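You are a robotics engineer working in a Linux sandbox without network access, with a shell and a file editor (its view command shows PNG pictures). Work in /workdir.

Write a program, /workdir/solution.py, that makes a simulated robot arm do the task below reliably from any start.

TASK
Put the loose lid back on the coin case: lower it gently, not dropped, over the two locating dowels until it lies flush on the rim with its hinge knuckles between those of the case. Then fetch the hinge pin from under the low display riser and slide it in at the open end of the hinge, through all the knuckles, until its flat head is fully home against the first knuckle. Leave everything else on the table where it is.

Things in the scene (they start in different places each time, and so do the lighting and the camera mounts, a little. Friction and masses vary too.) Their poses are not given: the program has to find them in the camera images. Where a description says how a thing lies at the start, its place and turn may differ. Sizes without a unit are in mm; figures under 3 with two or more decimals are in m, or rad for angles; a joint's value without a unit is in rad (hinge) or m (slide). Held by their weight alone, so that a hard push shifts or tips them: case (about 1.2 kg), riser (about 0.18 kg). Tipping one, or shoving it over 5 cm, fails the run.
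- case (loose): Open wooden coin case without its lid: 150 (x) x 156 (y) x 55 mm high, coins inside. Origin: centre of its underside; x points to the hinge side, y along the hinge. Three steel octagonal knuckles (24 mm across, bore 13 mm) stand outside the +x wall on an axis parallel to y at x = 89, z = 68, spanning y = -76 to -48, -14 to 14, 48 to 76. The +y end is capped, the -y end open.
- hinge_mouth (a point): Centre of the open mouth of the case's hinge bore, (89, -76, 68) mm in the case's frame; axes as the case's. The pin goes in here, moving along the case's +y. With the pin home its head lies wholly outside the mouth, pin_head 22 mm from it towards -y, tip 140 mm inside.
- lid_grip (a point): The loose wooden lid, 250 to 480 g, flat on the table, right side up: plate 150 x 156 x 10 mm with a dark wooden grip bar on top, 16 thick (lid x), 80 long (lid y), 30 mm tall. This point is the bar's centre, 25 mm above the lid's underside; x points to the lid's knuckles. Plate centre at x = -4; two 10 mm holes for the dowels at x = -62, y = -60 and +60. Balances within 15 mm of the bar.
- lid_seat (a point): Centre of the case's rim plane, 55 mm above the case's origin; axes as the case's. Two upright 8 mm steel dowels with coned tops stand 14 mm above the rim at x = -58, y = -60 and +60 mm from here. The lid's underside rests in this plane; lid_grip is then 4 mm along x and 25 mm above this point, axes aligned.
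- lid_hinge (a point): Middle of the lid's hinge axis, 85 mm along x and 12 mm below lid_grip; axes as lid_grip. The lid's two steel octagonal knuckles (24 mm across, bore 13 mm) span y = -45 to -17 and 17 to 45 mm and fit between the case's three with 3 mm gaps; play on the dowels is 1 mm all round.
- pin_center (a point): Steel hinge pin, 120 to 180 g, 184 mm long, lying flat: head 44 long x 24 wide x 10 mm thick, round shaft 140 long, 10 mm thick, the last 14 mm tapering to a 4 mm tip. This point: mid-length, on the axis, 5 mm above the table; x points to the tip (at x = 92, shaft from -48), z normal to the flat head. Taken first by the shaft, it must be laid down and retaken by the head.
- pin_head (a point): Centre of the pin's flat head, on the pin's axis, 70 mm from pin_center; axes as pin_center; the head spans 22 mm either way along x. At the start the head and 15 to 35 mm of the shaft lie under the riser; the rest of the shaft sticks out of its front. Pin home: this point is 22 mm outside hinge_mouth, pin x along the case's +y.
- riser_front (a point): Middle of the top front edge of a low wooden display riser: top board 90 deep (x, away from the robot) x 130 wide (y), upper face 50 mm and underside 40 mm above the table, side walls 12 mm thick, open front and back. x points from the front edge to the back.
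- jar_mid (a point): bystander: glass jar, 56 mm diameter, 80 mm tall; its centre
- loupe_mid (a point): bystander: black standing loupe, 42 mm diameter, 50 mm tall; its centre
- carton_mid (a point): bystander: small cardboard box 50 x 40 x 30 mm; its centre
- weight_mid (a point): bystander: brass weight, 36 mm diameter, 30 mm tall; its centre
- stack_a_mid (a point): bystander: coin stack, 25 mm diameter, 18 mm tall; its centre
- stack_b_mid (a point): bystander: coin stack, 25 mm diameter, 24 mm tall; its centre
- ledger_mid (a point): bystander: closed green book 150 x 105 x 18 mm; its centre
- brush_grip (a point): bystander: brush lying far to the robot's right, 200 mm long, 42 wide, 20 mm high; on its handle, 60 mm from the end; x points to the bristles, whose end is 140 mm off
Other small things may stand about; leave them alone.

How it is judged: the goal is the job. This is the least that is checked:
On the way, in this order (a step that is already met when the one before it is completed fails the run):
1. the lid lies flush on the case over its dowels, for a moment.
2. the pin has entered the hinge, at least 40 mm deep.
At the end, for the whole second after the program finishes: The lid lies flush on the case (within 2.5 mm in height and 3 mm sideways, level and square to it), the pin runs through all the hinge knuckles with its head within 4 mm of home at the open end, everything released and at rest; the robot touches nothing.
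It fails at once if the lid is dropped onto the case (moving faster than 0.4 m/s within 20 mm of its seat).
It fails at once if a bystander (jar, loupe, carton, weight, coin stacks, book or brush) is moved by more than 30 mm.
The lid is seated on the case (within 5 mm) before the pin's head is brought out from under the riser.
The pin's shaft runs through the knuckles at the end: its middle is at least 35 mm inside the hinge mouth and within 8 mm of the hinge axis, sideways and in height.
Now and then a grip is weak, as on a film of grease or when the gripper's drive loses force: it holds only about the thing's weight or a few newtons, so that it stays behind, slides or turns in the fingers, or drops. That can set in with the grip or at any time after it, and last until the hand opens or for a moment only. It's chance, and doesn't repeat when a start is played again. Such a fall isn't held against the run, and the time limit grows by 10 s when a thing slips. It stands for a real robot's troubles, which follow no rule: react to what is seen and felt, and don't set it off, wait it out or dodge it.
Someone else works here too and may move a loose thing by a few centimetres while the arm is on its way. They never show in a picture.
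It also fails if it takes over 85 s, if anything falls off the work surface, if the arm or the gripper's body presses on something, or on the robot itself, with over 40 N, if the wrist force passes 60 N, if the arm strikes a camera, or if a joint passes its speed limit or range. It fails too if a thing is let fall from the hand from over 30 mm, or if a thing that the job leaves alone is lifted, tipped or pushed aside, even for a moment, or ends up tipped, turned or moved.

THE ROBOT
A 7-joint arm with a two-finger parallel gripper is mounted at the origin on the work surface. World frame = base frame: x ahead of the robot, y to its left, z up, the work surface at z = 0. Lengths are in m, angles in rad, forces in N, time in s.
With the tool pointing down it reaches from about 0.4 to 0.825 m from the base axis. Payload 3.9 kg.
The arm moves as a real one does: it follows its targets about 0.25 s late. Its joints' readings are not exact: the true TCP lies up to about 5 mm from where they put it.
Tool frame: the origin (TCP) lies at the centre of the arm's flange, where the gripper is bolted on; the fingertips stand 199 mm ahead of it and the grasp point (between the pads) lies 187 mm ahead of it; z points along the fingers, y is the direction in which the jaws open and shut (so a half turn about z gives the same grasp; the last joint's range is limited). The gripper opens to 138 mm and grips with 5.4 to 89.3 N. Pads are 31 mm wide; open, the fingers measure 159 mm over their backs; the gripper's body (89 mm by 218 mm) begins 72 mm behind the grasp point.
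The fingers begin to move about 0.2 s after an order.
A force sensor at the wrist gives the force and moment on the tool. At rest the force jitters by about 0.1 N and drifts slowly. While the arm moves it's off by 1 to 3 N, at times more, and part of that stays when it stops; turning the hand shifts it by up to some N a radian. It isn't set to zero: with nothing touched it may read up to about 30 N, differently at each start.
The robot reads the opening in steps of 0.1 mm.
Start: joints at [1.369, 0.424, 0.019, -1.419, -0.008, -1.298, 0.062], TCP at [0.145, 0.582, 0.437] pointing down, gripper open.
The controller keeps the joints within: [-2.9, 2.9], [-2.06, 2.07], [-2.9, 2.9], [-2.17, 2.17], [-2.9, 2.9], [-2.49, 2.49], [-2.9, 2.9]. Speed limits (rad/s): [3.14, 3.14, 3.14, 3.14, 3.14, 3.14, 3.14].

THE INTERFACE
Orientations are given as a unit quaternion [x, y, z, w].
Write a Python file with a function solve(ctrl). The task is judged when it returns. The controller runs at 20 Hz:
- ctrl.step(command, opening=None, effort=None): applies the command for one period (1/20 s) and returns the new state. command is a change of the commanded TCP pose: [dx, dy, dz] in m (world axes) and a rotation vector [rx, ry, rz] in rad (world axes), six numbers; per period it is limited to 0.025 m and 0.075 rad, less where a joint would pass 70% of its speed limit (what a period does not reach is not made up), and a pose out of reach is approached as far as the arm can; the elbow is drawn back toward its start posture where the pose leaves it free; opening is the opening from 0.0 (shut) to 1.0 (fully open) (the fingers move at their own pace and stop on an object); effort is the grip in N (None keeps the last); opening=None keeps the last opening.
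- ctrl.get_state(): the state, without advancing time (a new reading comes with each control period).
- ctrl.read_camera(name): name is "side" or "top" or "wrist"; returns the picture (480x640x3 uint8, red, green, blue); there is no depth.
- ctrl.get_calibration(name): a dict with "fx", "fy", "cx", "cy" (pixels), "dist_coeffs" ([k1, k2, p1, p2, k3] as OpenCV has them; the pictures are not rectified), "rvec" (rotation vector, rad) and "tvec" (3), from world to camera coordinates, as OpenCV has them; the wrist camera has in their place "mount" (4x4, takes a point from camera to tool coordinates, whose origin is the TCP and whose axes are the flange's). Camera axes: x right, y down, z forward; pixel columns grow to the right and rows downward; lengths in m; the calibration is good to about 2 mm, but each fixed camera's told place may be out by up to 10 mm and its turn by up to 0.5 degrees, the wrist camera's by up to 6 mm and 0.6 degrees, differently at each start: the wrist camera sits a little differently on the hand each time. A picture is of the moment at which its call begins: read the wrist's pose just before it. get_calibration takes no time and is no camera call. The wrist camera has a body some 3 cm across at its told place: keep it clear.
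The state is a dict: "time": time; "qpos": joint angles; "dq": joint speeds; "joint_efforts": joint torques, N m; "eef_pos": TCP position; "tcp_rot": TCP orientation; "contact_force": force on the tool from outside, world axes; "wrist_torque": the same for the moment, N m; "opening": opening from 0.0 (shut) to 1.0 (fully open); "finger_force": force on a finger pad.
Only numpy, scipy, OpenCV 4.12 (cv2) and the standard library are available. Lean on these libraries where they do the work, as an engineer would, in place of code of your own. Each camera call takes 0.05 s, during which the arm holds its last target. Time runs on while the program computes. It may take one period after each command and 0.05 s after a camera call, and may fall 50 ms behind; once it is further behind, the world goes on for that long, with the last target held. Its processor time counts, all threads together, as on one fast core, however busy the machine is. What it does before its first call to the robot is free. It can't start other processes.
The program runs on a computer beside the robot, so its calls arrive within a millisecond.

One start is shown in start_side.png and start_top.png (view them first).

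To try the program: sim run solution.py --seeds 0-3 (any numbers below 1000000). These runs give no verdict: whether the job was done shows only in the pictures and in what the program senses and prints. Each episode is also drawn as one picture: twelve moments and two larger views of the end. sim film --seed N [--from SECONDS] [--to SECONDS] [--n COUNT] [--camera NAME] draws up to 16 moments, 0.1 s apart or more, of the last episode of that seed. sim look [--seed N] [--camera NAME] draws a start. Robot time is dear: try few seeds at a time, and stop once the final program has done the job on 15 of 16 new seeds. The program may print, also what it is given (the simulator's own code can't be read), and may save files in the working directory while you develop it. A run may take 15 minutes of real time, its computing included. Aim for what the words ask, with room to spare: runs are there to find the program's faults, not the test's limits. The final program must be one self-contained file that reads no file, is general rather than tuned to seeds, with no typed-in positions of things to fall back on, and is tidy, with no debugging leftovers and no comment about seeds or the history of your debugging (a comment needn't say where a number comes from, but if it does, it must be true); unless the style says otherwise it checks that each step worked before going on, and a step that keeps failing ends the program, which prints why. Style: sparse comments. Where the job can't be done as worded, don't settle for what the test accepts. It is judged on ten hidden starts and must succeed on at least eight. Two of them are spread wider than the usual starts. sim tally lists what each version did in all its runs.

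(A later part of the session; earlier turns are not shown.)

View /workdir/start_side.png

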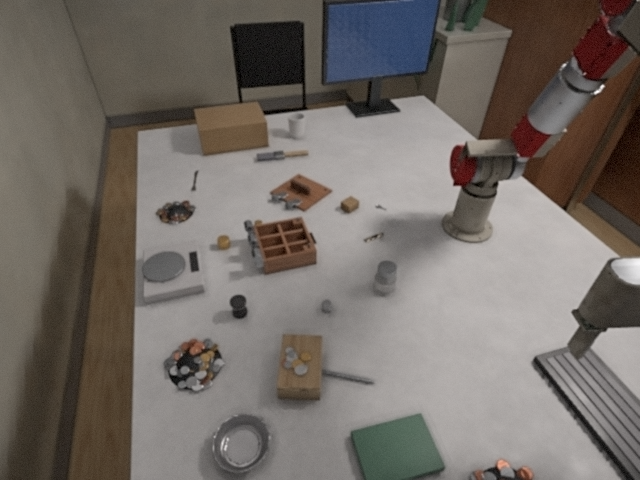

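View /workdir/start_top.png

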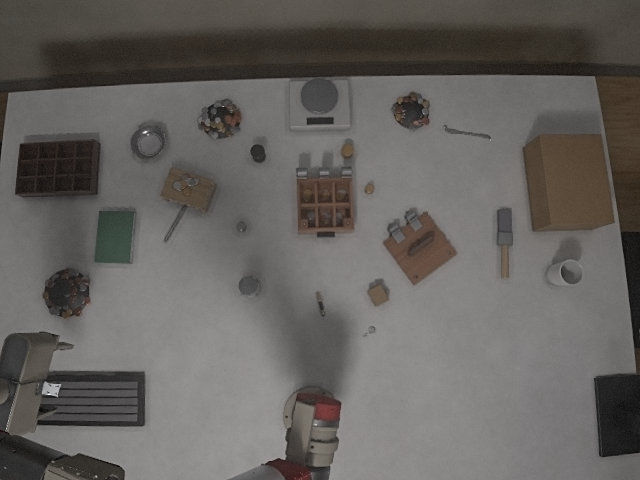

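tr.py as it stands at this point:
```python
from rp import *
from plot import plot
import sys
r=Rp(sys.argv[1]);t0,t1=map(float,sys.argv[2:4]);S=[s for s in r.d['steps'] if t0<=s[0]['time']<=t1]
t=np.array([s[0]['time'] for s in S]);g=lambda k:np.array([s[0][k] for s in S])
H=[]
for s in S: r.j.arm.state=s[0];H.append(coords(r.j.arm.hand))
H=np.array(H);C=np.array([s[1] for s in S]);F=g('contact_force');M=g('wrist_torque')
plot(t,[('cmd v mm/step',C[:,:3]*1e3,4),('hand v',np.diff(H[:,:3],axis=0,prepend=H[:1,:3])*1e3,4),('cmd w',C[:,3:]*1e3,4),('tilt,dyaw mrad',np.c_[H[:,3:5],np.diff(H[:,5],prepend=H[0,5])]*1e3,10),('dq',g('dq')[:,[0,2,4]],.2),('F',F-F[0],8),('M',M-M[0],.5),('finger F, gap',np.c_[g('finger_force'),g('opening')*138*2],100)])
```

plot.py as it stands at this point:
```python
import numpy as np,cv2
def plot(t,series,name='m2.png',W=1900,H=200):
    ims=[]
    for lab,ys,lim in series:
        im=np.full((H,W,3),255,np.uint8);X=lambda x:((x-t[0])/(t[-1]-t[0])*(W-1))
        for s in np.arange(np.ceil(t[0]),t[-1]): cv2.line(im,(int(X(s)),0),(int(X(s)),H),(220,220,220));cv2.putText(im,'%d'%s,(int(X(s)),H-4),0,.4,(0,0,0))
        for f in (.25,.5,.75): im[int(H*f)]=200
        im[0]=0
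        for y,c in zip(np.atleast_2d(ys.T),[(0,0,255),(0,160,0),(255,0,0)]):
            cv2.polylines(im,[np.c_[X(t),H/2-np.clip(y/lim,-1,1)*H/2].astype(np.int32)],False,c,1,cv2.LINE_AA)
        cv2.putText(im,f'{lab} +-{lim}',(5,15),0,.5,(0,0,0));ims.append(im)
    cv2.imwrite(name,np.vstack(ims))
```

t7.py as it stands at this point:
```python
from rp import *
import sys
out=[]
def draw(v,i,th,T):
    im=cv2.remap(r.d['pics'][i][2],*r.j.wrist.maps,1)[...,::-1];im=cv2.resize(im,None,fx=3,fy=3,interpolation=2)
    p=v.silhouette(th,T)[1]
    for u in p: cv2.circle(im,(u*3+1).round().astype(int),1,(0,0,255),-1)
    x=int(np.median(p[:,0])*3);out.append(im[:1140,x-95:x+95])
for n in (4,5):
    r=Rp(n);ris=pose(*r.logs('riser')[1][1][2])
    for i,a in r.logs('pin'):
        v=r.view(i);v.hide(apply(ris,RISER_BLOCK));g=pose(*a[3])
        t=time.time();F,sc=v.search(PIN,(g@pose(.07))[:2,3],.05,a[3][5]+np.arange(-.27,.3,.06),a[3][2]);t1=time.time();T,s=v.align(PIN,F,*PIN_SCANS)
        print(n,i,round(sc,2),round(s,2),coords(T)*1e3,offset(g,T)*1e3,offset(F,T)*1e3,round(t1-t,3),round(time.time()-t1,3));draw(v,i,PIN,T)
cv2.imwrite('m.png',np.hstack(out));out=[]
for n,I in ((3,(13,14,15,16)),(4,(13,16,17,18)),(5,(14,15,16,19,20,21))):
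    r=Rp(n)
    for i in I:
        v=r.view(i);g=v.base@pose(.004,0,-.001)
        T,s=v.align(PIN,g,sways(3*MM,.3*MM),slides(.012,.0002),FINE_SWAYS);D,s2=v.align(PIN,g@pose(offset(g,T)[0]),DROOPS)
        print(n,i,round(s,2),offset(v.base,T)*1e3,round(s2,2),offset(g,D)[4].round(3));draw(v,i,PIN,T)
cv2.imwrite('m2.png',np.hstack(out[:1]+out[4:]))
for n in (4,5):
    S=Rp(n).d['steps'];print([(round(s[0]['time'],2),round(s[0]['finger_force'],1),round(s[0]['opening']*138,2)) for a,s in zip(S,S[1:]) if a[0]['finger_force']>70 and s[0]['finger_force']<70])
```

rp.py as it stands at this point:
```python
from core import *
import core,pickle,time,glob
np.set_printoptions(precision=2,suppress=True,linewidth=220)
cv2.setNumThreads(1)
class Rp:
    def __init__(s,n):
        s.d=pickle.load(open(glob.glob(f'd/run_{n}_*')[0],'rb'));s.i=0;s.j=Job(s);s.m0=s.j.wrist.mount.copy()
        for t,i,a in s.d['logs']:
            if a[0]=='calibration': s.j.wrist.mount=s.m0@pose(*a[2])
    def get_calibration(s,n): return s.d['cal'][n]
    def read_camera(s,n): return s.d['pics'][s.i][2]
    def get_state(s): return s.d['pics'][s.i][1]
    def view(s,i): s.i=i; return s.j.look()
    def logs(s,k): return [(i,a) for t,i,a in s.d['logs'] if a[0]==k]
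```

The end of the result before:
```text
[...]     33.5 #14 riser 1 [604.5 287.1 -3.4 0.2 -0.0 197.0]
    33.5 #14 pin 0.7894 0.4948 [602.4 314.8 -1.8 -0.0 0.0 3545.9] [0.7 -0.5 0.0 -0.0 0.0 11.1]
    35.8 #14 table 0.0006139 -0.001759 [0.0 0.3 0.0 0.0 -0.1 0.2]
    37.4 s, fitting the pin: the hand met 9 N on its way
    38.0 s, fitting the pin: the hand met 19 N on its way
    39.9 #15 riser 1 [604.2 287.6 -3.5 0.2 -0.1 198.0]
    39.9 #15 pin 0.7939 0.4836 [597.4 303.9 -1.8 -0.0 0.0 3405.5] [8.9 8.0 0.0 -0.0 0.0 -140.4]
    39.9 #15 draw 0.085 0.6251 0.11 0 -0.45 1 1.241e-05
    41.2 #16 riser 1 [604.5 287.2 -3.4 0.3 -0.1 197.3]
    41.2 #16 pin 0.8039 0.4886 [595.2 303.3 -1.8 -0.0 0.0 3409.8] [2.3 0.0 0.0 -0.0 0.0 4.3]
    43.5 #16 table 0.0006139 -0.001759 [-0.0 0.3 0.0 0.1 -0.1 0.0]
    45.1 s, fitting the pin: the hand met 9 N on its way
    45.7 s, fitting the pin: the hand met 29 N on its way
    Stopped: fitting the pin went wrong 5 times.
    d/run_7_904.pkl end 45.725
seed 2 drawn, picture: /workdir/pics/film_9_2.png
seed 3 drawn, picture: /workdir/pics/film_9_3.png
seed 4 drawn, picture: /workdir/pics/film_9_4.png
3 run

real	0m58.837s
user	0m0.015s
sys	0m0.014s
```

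```bash
cd /workdir; python3 tr.py 7 34 39; cat > ms.py <<'E'
import pickle,sys,cv2,numpy as np,glob
im=[]
for a in sys.argv[1:]:
    n,I=a.split(':');d=pickle.load(open(glob.glob(f'd/run_{n}_*')[0],'rb'))
    for i in map(int,I.split(',')):
        _,s,p=d['pics'][i];p=p[:400,:,::-1].copy();cv2.putText(p,'%s #%d %.1f'%(n,i,s['time']),(5,25),0,.8,(0,255,255),2);im.append(p)
k=3 if len(im)<=12 else 4
while len(im)%k: im.append(im[0]*0)
cv2.imwrite('m.png',np.vstack([np.hstack(im[i:i+k]) for i in range(0,len(im),k)]))
E
python3 ms.py 8:7,8,9,10,15,16 6:7,8,9 7:7,10,14
```

View /workdir/m.png

View /workdir/m2.png

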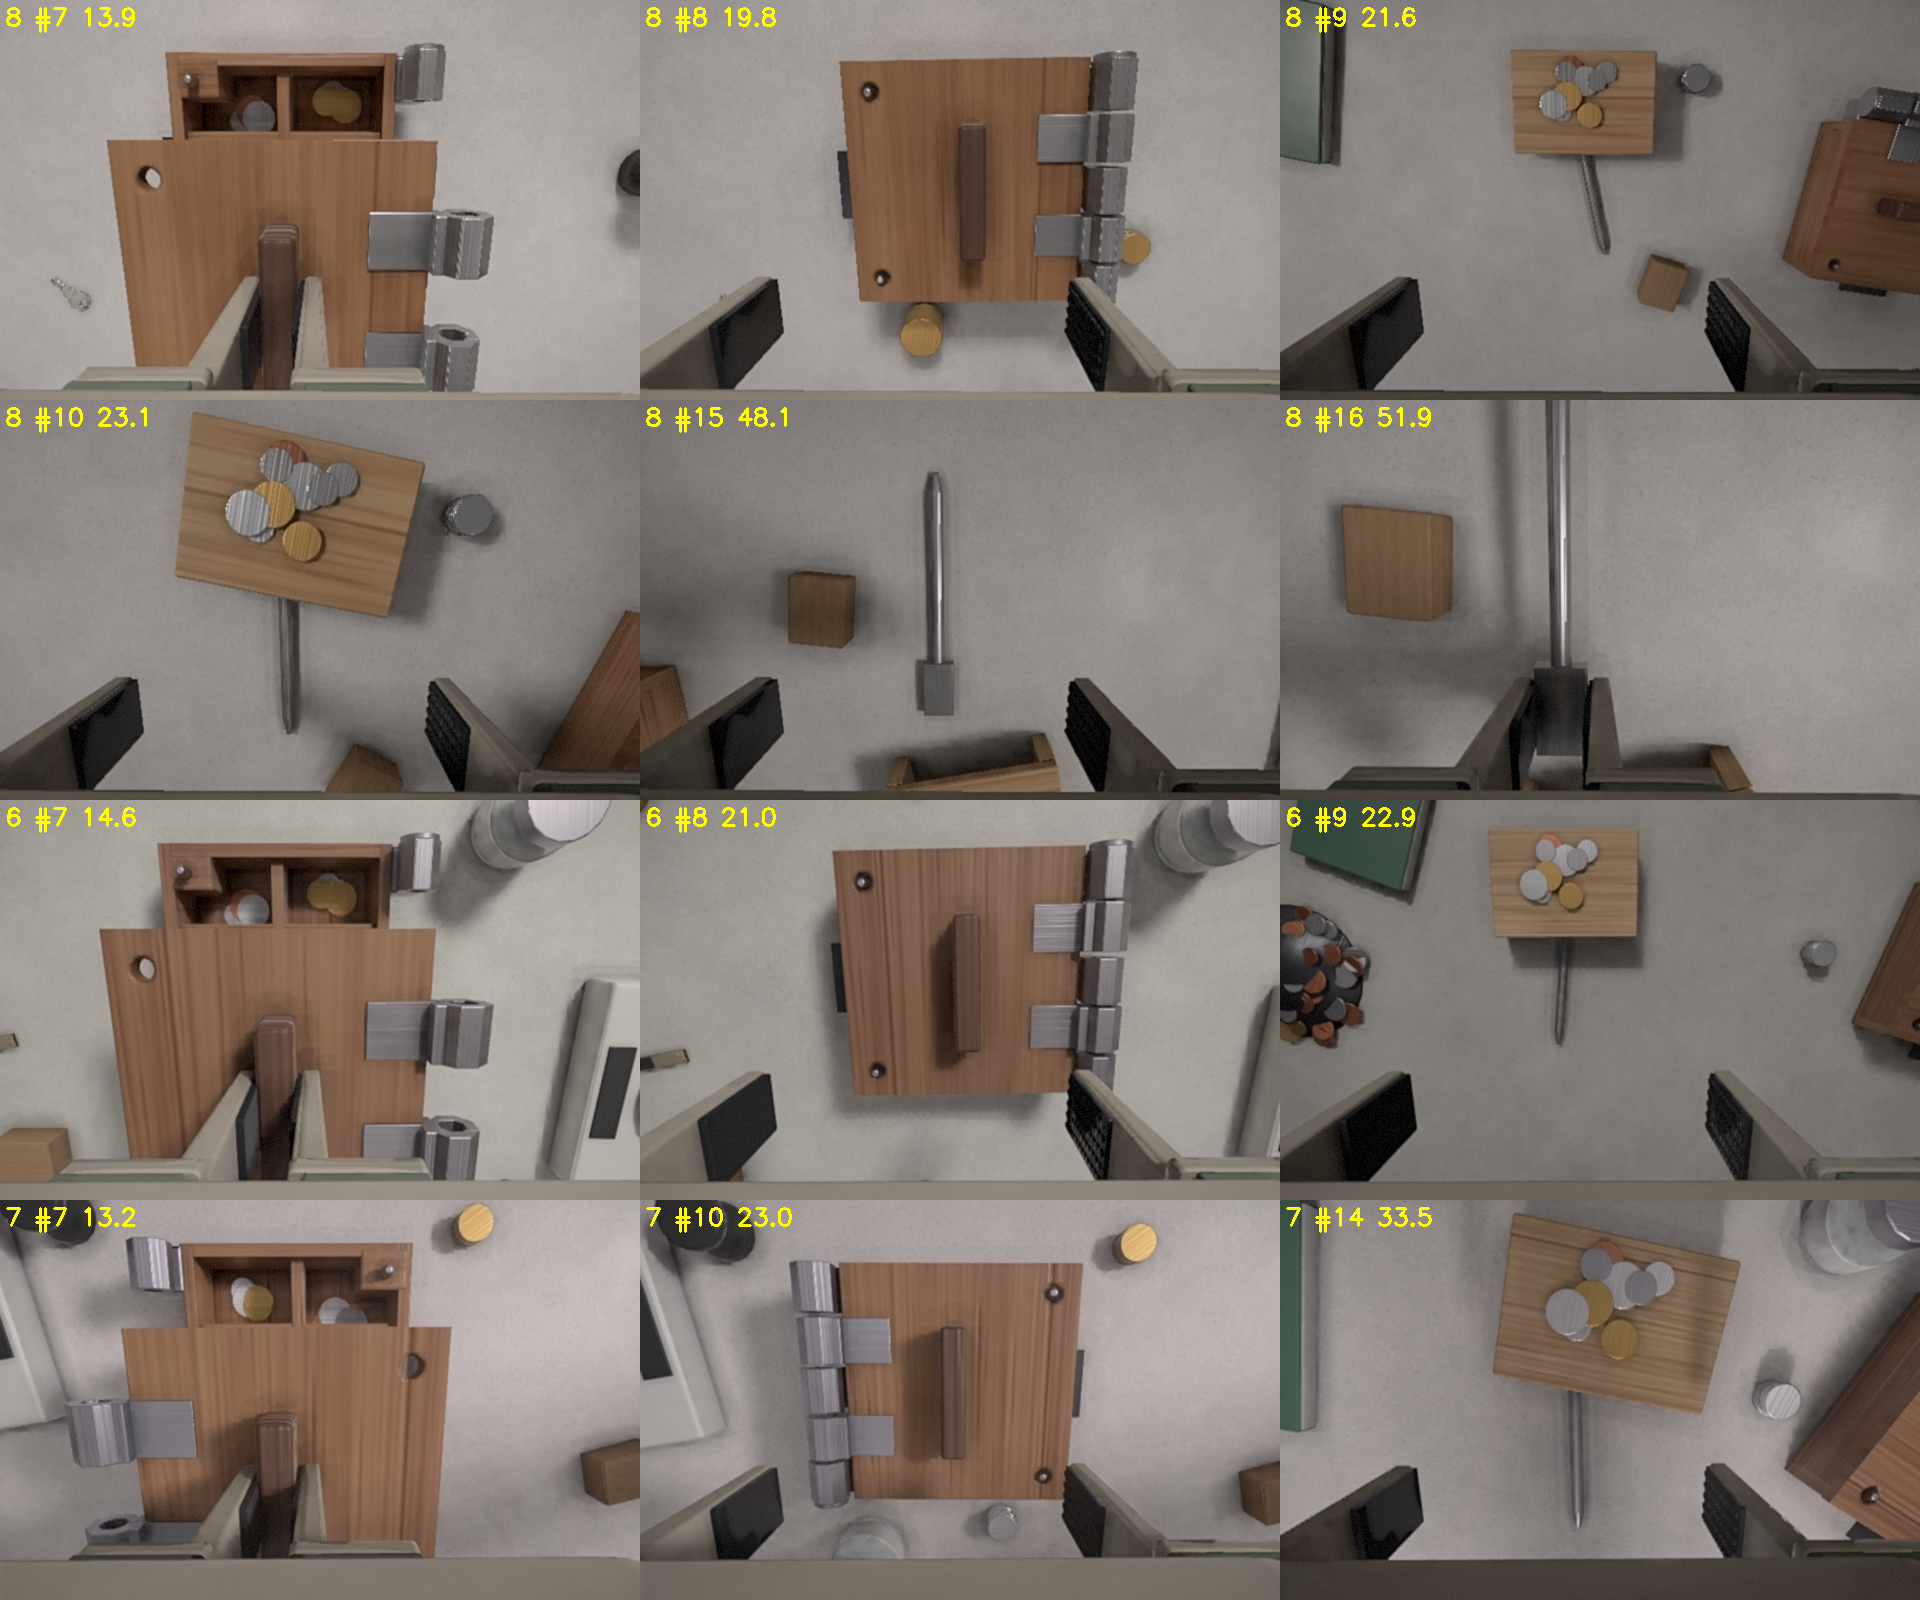

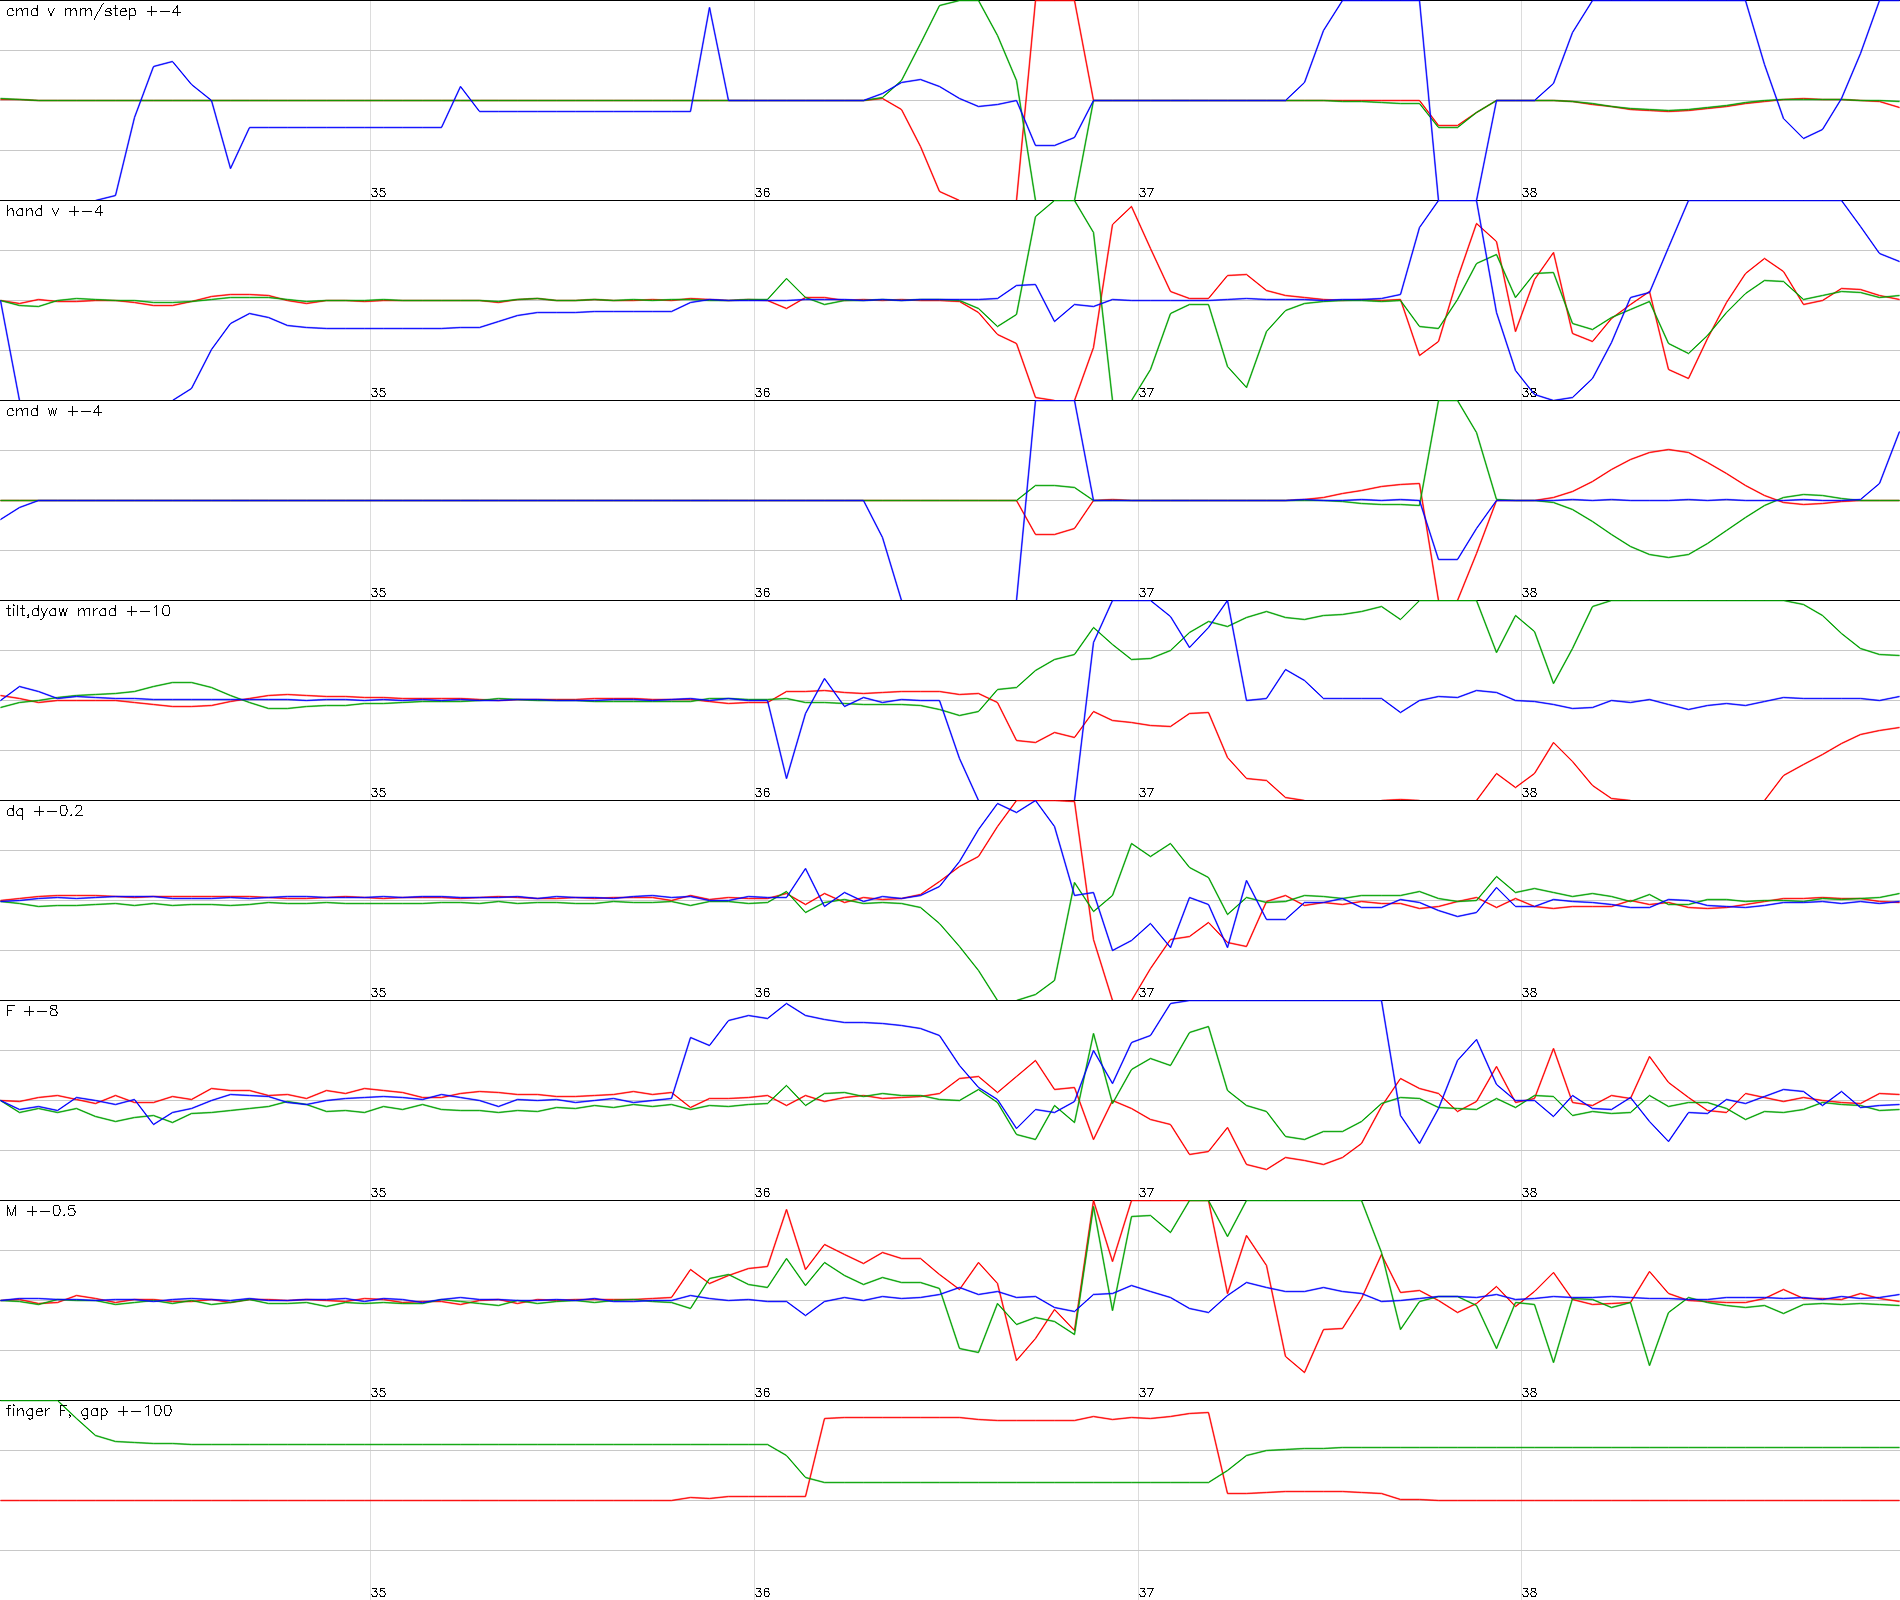

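```bash
cd /workdir; cat > lo.py <<'E'
from rp import *
from plot import plot
import sys
ims=[]
for a in sys.argv[1:]:
    n,t0,t1=a.split(':');t0=float(t0);t1=float(t1)
    r=Rp(n);S=r.d['steps'];t=np.array([s[0]['time'] for s in S]);T=START.copy();U=[];H=[]
    for s in S:
        T[:3,3]+=s[1][:3];T[:3,:3]=Rotation.from_rotvec(s[1][3:]).as_matrix()@T[:3,:3];U.append(coords(T@FLANGE_HAND));r.j.arm.state=s[0];H.append(coords(r.j.arm.hand))
    U=np.array(U);H=np.array(H);k=(t>t0)&(t<t1);ref=U[k][-1];F=np.array([s[0]['contact_force'] for s in S])[k];dq=np.array([s[0]['dq'] for s in S])[k]
    plot(t[k],[(n+' xy err, z/10',(H[k,:3]-ref[:3])*[1e3,1e3,100],5),('cmd',(U[k,:3]-ref[:3])*[1e3,1e3,100],5),('rot',(H[k,3:]-ref[3:])*1e3,10),('F',F-F[0],10),('dq 1 2 4',dq[:,[0,1,3]],.1)],W=640,H=200);ims.append(cv2.imread('m2.png'))
cv2.imwrite('m2.png',np.hstack(ims))
E
python3 lo.py 7:13.2:15.25 8:13.9:18.4 6:14.6:19.6; cat > t9.py <<'E'
from rp import *
out=[]
for n,i in ((6,9),(8,9),(8,10),(7,11)):
    r=Rp(n);v=r.view(i);out.append(np.hstack([v.unlike_table()[:400,120:520]*255,np.clip(v.red[:400,120:520]*800+128,0,255)]))
cv2.imwrite('m.png',np.vstack([np.hstack(out[:2]),np.hstack(out[2:])]).astype(np.uint8))
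E
python3 t9.py
```

View /workdir/m2.png

View /workdir/m.png

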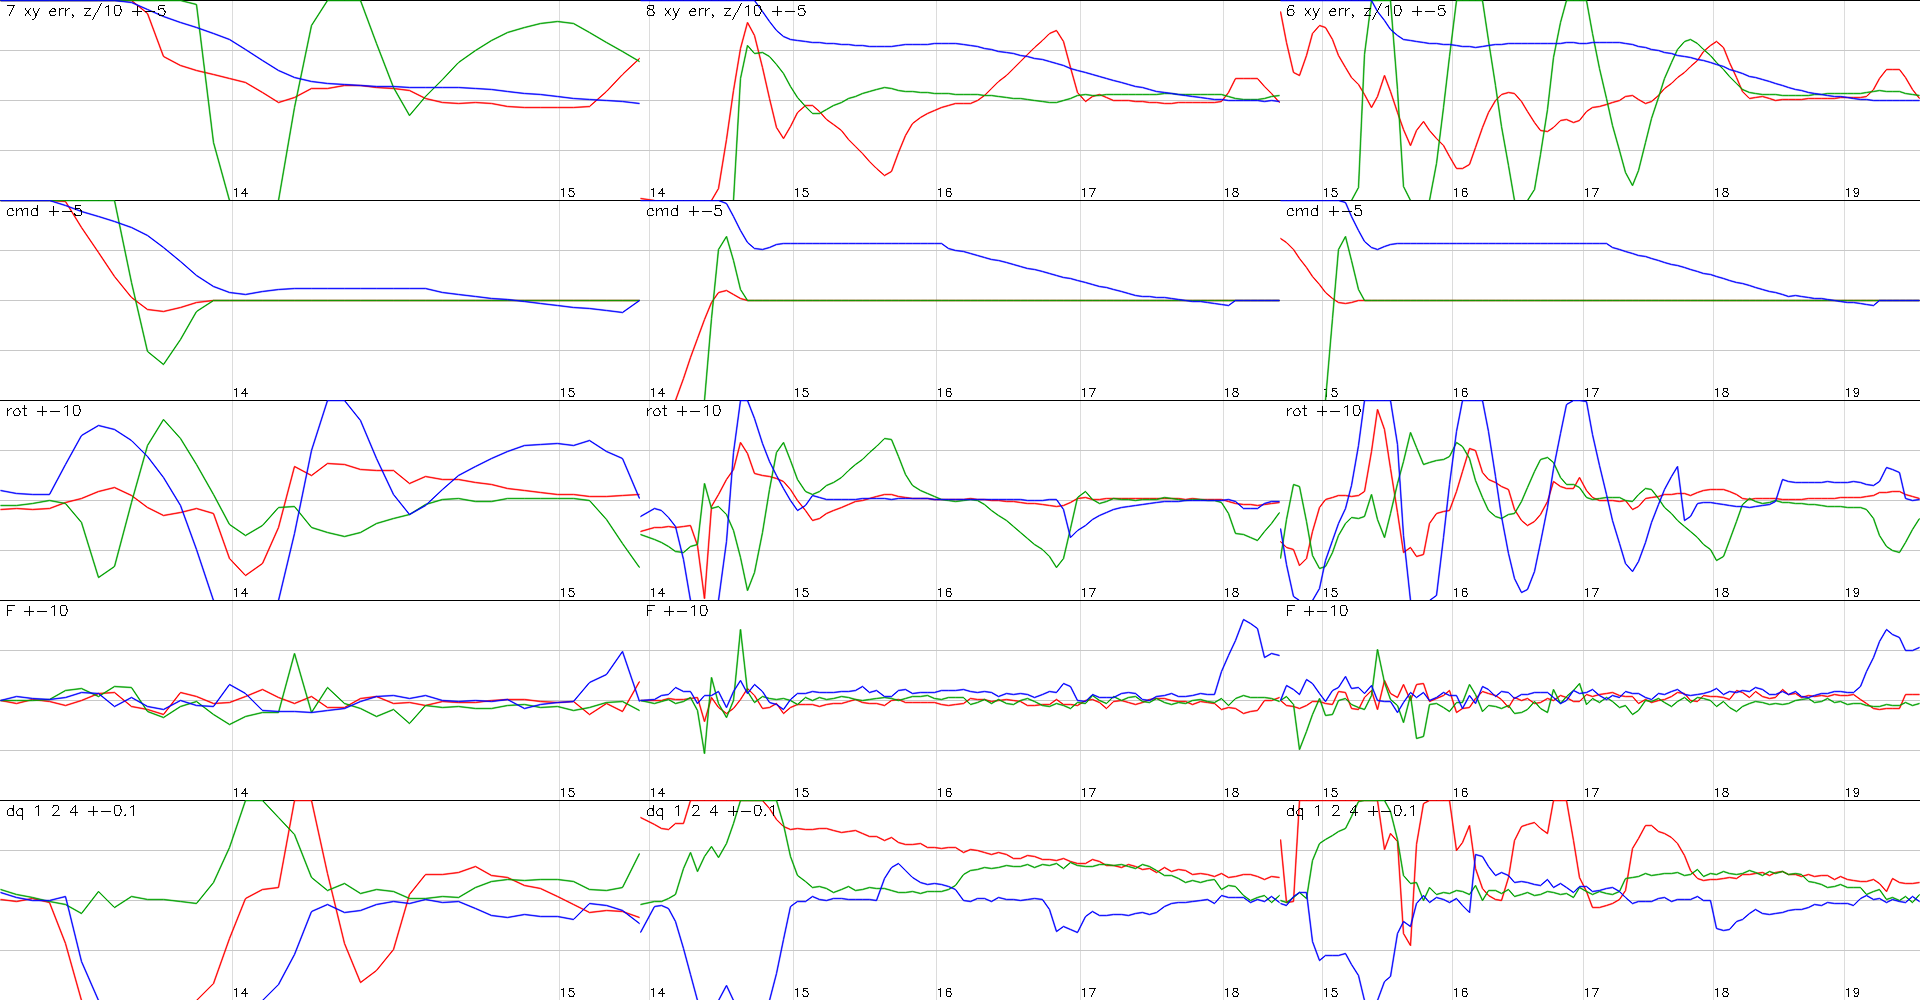

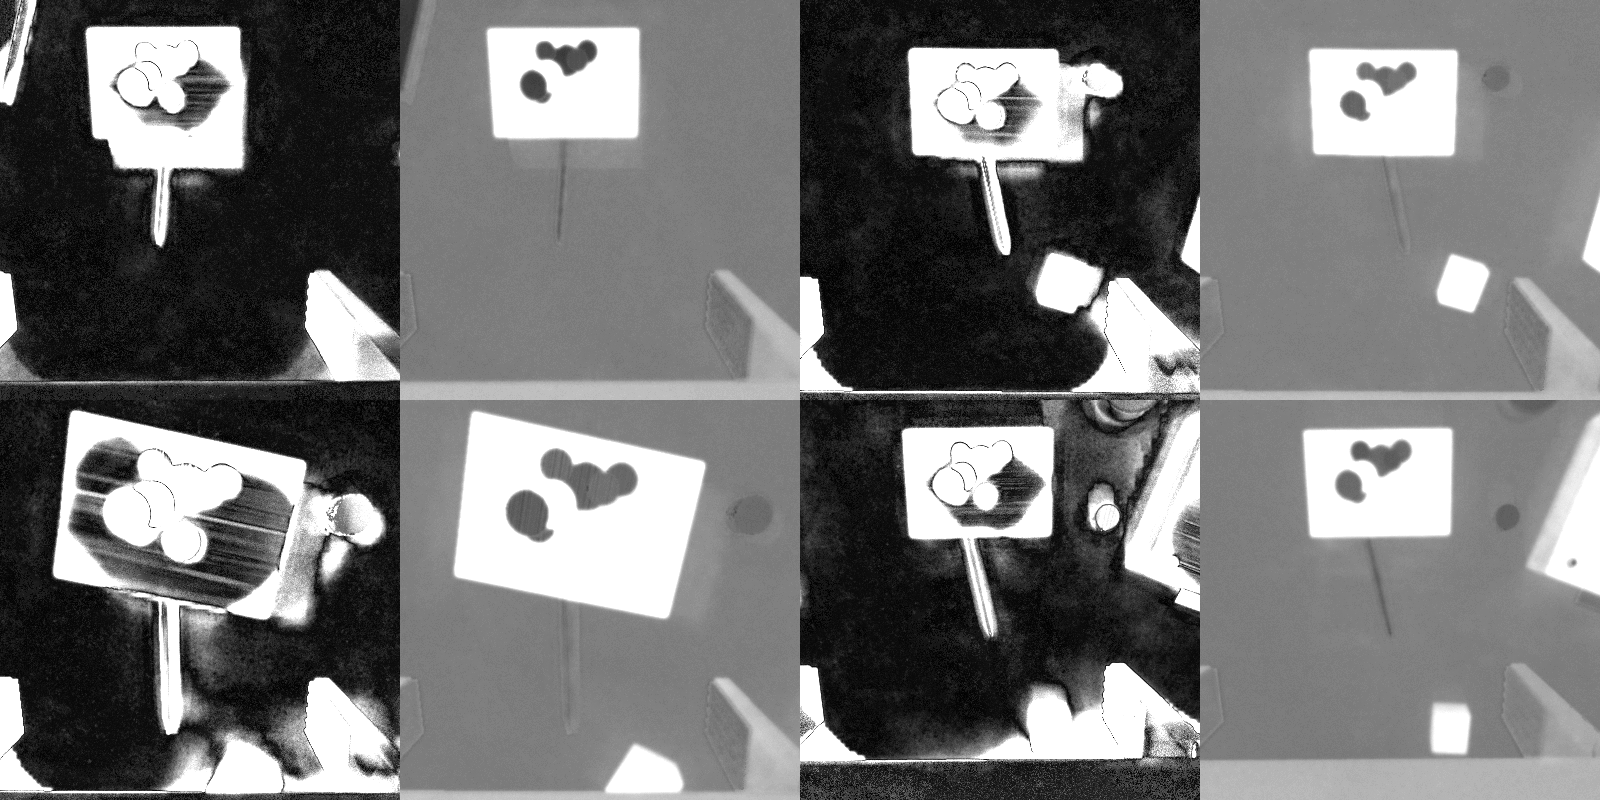

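```bash
cd /workdir; cat > t7.py <<'E'
from rp import *
out=[]
def draw(v,i,th,T):
    im=cv2.remap(r.d['pics'][i][2],*r.j.wrist.maps,1)[...,::-1];im=cv2.resize(im,None,fx=3,fy=3,interpolation=2)
    p=v.silhouette(th,T)[1]
    for u in p: cv2.circle(im,(u*3+1).round().astype(int),1,(0,0,255),-1)
    x=int(np.median(p[:,0])*3);out.append(im[:1140,x-95:x+95])
r=Rp(8)
for i,a in r.logs('pin'): draw(r.view(i),i,PIN,pose(*a[3]))
for i,a in r.logs('held pin'): v=r.view(i);draw(v,i,PIN,v.base@pose(*a[2]))
r=Rp(7)
for i,a in r.logs('pin')[:3]: draw(r.view(i),i,PIN,pose(*a[3]))
cv2.imwrite('m.png',np.hstack(out))
print(Rp(8).d['pics'][16][2][20:30,258:300].mean(0).T.round())
# strap geometry
def nos(eye):
    e=lid_edges(eye);return e[e[:,2]<.011]
def st(eye):
    e=lid_edges(eye);return e[e[:,2]>.011]
obs=[]
for n in (4,5,6,7,8):
    r=Rp(n)
    for i,a in r.logs('lid')[:3]:
        v=r.view(i);f=v.fit(LID._replace(edges=nos),pose(*a[2]),np.ones(6)*[1,1,1,.003,.003,1],(5,3,3))
        P,U,N,_=v.find_edges(cv2.GaussianBlur(v.red,(0,0),.8),LID._replace(edges=st),f.pose,3);obs.append((v,f.pose,P,U,N))
def res(x):
    o=[]
    for v,T,P,U,N in obs:
        Q=P.copy();Q[:,2]+=x[0]*1e-3;end=abs(P[:,0]-.045)<1e-5;Q[end,0]+=x[1]*1e-3;Q[~end,1]+=np.sign(P[~end,1])*np.sign(abs(P[~end,1])-.031)*x[2]*1e-3
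        o.append(((v.project(apply(T,Q))-U)*N).sum(1))
    return np.concatenate(o)
x=least_squares(res,np.zeros(3),loss='soft_l1',f_scale=.3).x;print(x,res(x).std(),res(x*0).std())
E
python3 t7.py
```

View /workdir/m.png

```text
[[132. 132. 132. 132. 134. 135. 132. 111.  85.  73.  73.  75.  67.  67.  85. 103. 114. 103.  97.  98.  98. 116. 132. 140. 141. 151. 136. 110.  92.  85.  86.  97. 119. 131. 133. 131. 131. 131. 131. 131. 132. 132.]
 [127. 127. 128. 128. 129. 131. 128. 107.  82.  70.  70.  72.  64.  64.  82. 100. 110. 100.  94.  94.  95. 113. 129. 137. 138. 148. 133. 107.  89.  82.  83.  94. 116. 127. 129. 127. 127. 126. 126. 126. 127. 128.]
 [125. 124. 125. 125. 126. 129. 125. 106.  80.  68.  69.  71.  64.  63.  81.  99. 110. 100.  94.  94.  94. 113. 128. 137. 138. 148. 133. 107.  89.  82.  83.  93. 115. 126. 127. 125. 124. 124. 124. 124. 125. 126.]]
[ 0.05 -0.3   0.17] 0.23435435457045192 0.2476480644120986
```

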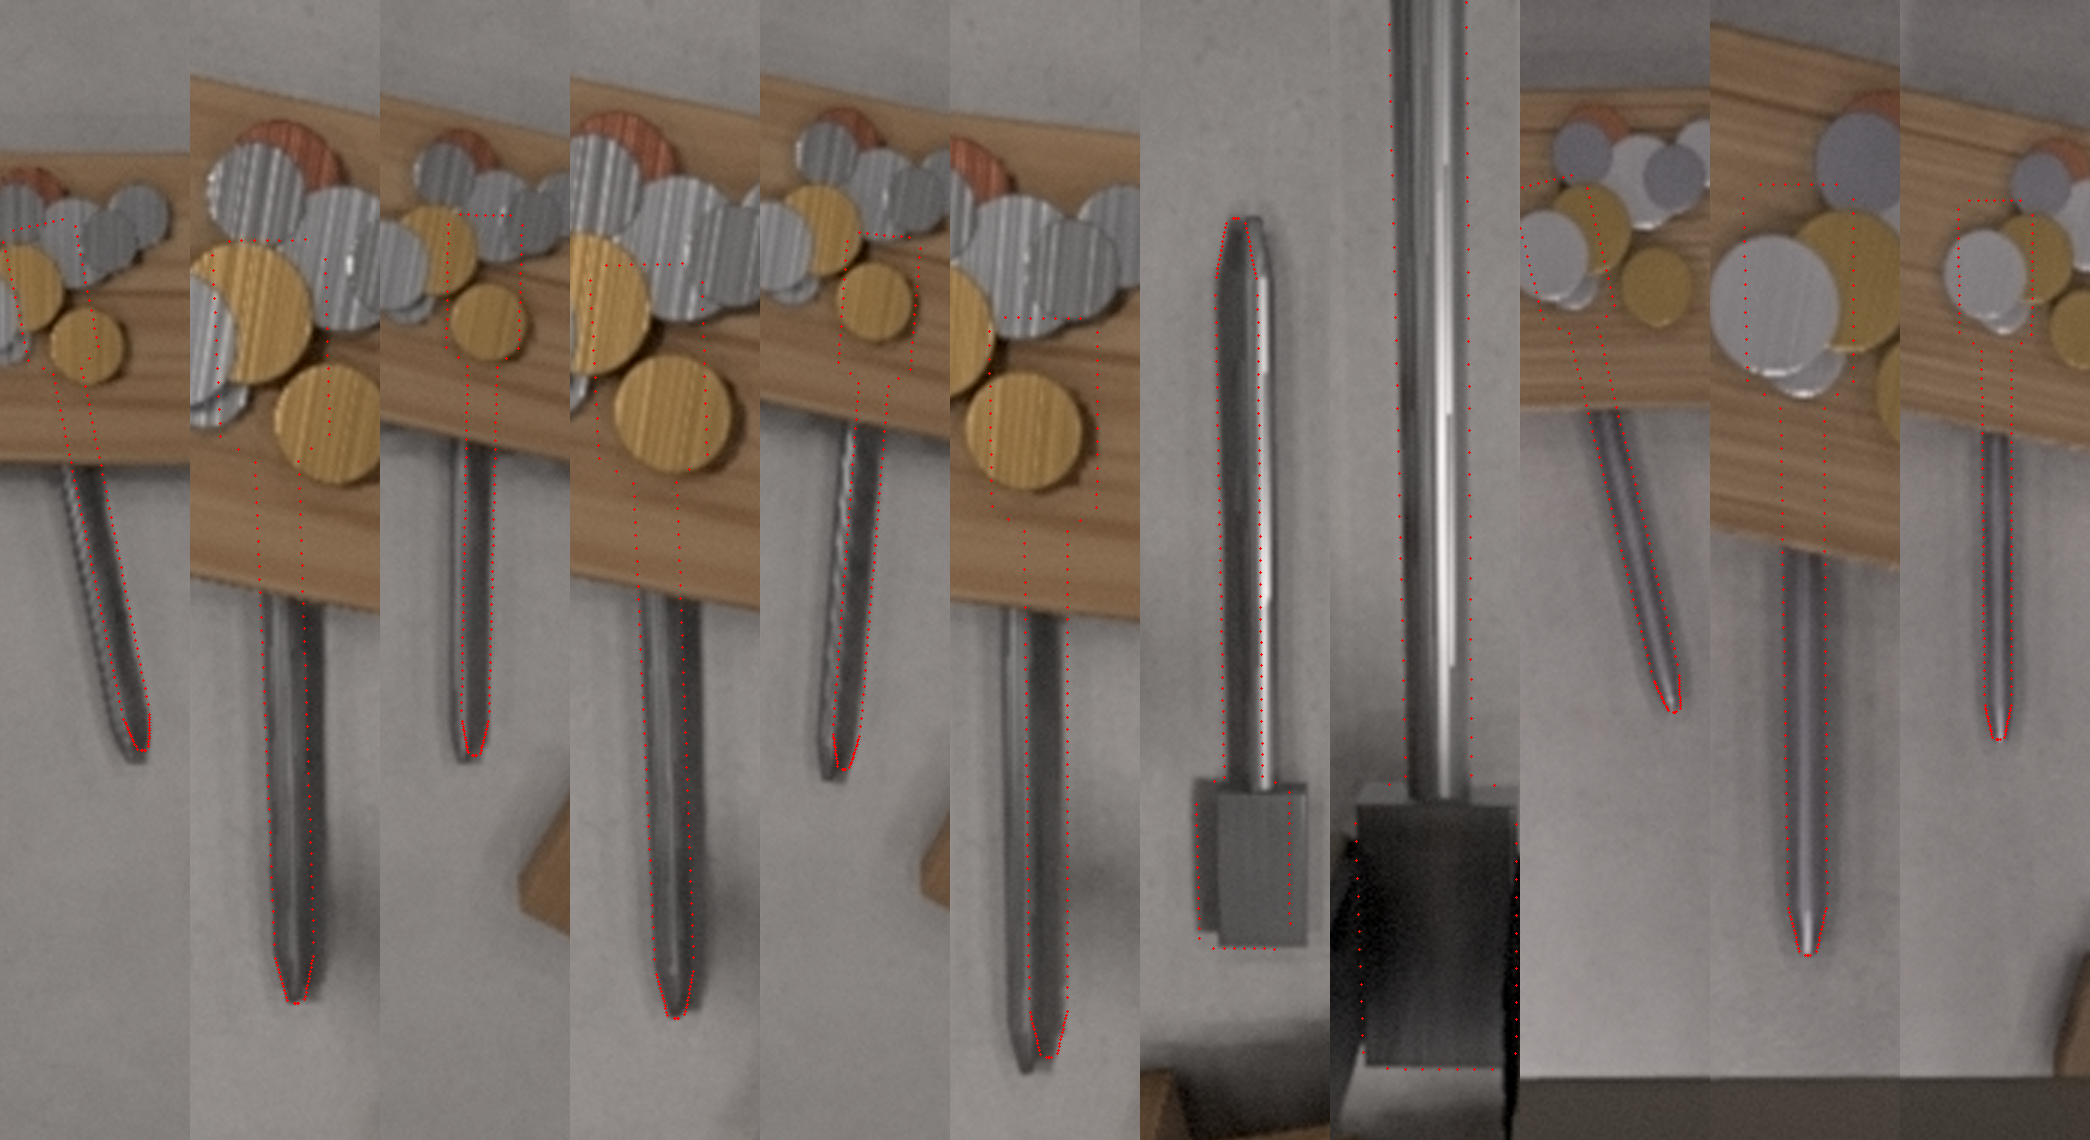

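```bash
cd /workdir; cat > t10.py <<'E'
from rp import *
from scipy.ndimage import gaussian_filter1d
for n,I in ((3,(13,14,15,16)),(4,(13,16,17,18)),(5,(14,15,16,19,20,21)),(8,(16,))):
    r=Rp(n)
    for i in I:
        v=r.view(i);g=v.base@pose(.004,0,-.001);T,s=v.align(PIN,g,*HELD_SCANS);o=[]
        for x0,x1 in ((28,55),(55,85),(85,115)):
            X,Y=np.meshgrid(np.arange(x0,x1,.4),np.arange(-8,8.01,.05),indexing='ij')
            u=v.project(apply(T,np.c_[X.ravel(),Y.ravel(),X.ravel()*0+5]*1e-3)).reshape(*X.shape,2).astype(np.float32)
            p=cv2.remap(v.grey,u,None,cv2.INTER_CUBIC).mean(0);d=abs(gaussian_filter1d(p,4,order=1));y=Y[0]
            e=[y[k][d[k].argmax()] for k in (abs(y+5)<.9,abs(y-5)<.9)];o+=[e[1]-e[0],(e[1]+e[0])/2]
        print(n,i,offset(v.base,T)[[0,1,5]]*1e3,'w',np.array(o[::2]),'c',np.array(o[1::2]))
S=Rp(8).d['steps']
for s in S:
    if 50.6<s[0]['time']<52: print(round(s[0]['time'],2),round(s[0]['finger_force'],1),round(s[0]['opening']*138,2),s[0]['contact_force'],s[0]['wrist_torque'],s[0]['eef_pos']*1e3)
E
python3 t10.py
```

```text
3 13 [ 6.8  -0.39  1.98] w [10.7 10.9  9.9] c [-0.05 -0.2   0.15]
3 14 [ 8.6  -0.05 -9.38] w [9.15 9.   8.8 ] c [ 0.02 -0.    0.05]
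3 15 [ 9.2  -0.59 -3.95] w [10.4  9.8  8.5] c [-0.05  0.15 -0.1 ]
3 16 [ 9.2  -0.13 -7.9 ] w [9.2  8.95 8.85] c [ 0.05  0.02 -0.03]
4 13 [7.   0.57 3.95] w [9.45 9.5  9.55] c [-0.03 -0.    0.07]
4 16 [8.   0.74 1.48] w [9.25 9.4  9.5 ] c [-0.03 -0.    0.05]
4 17 [7.6  0.87 0.49] w [9.35 9.45 9.25] c [ 0.02  0.12 -0.13]
4 18 [7.6  0.26 5.93] w [9.6  9.65 9.6 ] c [ 0.05  0.02 -0.  ]
5 14 [ 5.2   0.39 -4.44] w [9.35 9.35 9.3 ] c [ 0.02 -0.03 -0.  ]
5 15 [ 4.6   0.4  -4.44] w [9.3  9.35 8.85] c [ 0.3   0.27 -0.08]
5 16 [ 5.    0.32 -3.95] w [9.4  9.35 9.25] c [0.05 0.02 0.02]
5 19 [2.6  0.4  5.93] w [9.55 9.65 9.75] c [0.07 0.02 0.02]
5 20 [7.2  0.73 2.47] w [9.55 9.7  9.35] c [ 0.22  0.25 -0.08]
5 21 [7.2  0.5  4.94] w [9.65 9.65 9.7 ] c [ 0.02  0.02 -0.  ]
8 16 [  0.8    0.84 -12.35] w [9.35 9.55 9.6 ] c [ 0.07 -0.03  0.05]
50.63 0.9 44.02 [ -0.71  -4.78 -18.93] [-0.23  0.1  -0.01] [432.96 203.9  199.48]
50.68 3.4 44.02 [ -1.59  -4.85 -13.49] [-0.08  0.3  -0.03] [432.95 203.9  199.43]
50.73 5.5 44.02 [-2.05 -5.18 -9.39] [-0.07  0.51  0.05] [432.97 203.93 199.4 ]
50.78 6.2 44.02 [-2.09 -5.07 -7.72] [-0.07  0.51  0.03] [432.91 203.93 199.38]
50.83 5.3 44.02 [-1.5  -4.75 -9.52] [-0.04  0.36  0.01] [432.86 203.9  199.39]
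50.88 4.6 44.02 [ -0.95  -4.53 -10.97] [-0.02  0.23  0.01] [432.8  203.87 199.4 ]
50.93 5.1 38.07 [ -0.05  -4.86 -10.21] [-0.12  0.16 -0.02] [432.81 204.78 199.39]
50.98 3.6 27.27 [ -0.04  -5.04 -12.79] [-0.36  0.07 -0.01] [432.45 205.67 199.41]
51.03 82.0 23.53 [  0.01  -5.31 -13.32] [-0.43 -0.02 -0.04] [432.26 206.03 199.42]
51.08 82.2 23.53 [ -0.63  -3.89 -13.18] [-0.2   0.15 -0.02] [432.27 205.92 199.42]
51.13 81.7 23.53 [ -0.35  -4.25 -14.28] [-0.3   0.09 -0.01] [432.19 205.88 199.43]
51.18 81.3 23.53 [ -0.1   -3.95 -15.23] [-0.25  0.02 -0.01] [432.14 205.85 199.44]
51.23 81.8 23.53 [  0.68  -3.51 -16.53] [-0.16 -0.17 -0.03] [432.12 205.82 199.46]
51.28 81.1 23.53 [  1.98  -2.66 -18.77] [-0.03 -0.35 -0.01] [432.05 205.78 199.47]
51.33 80.5 23.53 [  0.32  -3.35 -15.84] [-0.01 -0.31 -0.01] [431.42 205.35 199.44]
51.38 80.0 23.53 [ -0.52  -5.06 -15.38] [-0.18 -0.16 -0.  ] [430.54 204.66 199.51]
51.43 79.9 23.53 [ -0.63  -4.8  -22.2 ] [-0.27  0.09 -0.02] [429.79 203.94 200.25]
51.48 79.9 23.53 [ -1.64  -4.55 -22.42] [-0.3   0.09 -0.01] [429.39 203.27 203.  ]
51.53 79.9 23.53 [ -1.95  -4.77 -22.18] [-0.35  0.19 -0.01] [429.59 202.88 207.27]
51.58 79.9 23.53 [ -1.27  -4.38 -21.03] [-0.3   0.06  0.  ] [430.6  203.03 212.01]
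51.63 79.9 23.53 [ -1.31  -5.16 -20.66] [-0.29  0.05 -0.01] [431.78 203.41 217.02]
51.68 79.9 23.53 [  0.71  -4.19 -21.79] [-0.23 -0.13 -0.01] [432.91 203.92 221.91]
51.73 79.9 23.53 [ -0.33  -3.67 -20.36] [-0.26  0.   -0.01] [433.26 204.08 226.42]
51.78 79.9 23.53 [ -1.08  -3.86 -20.57] [-0.28  0.07 -0.  ] [433.06 203.93 229.78]
51.83 79.9 23.53 [ -0.59  -3.8  -21.45] [-0.3   0.06 -0.01] [432.99 203.83 232.09]
51.88 79.9 23.53 [ -0.72  -3.66 -20.87] [-0.28  0.04 -0.  ] [433.01 203.82 233.55]
51.93 79.9 23.53 [ -0.6   -4.17 -21.19] [-0.27  0.05  0.  ] [432.99 203.82 234.34]
```

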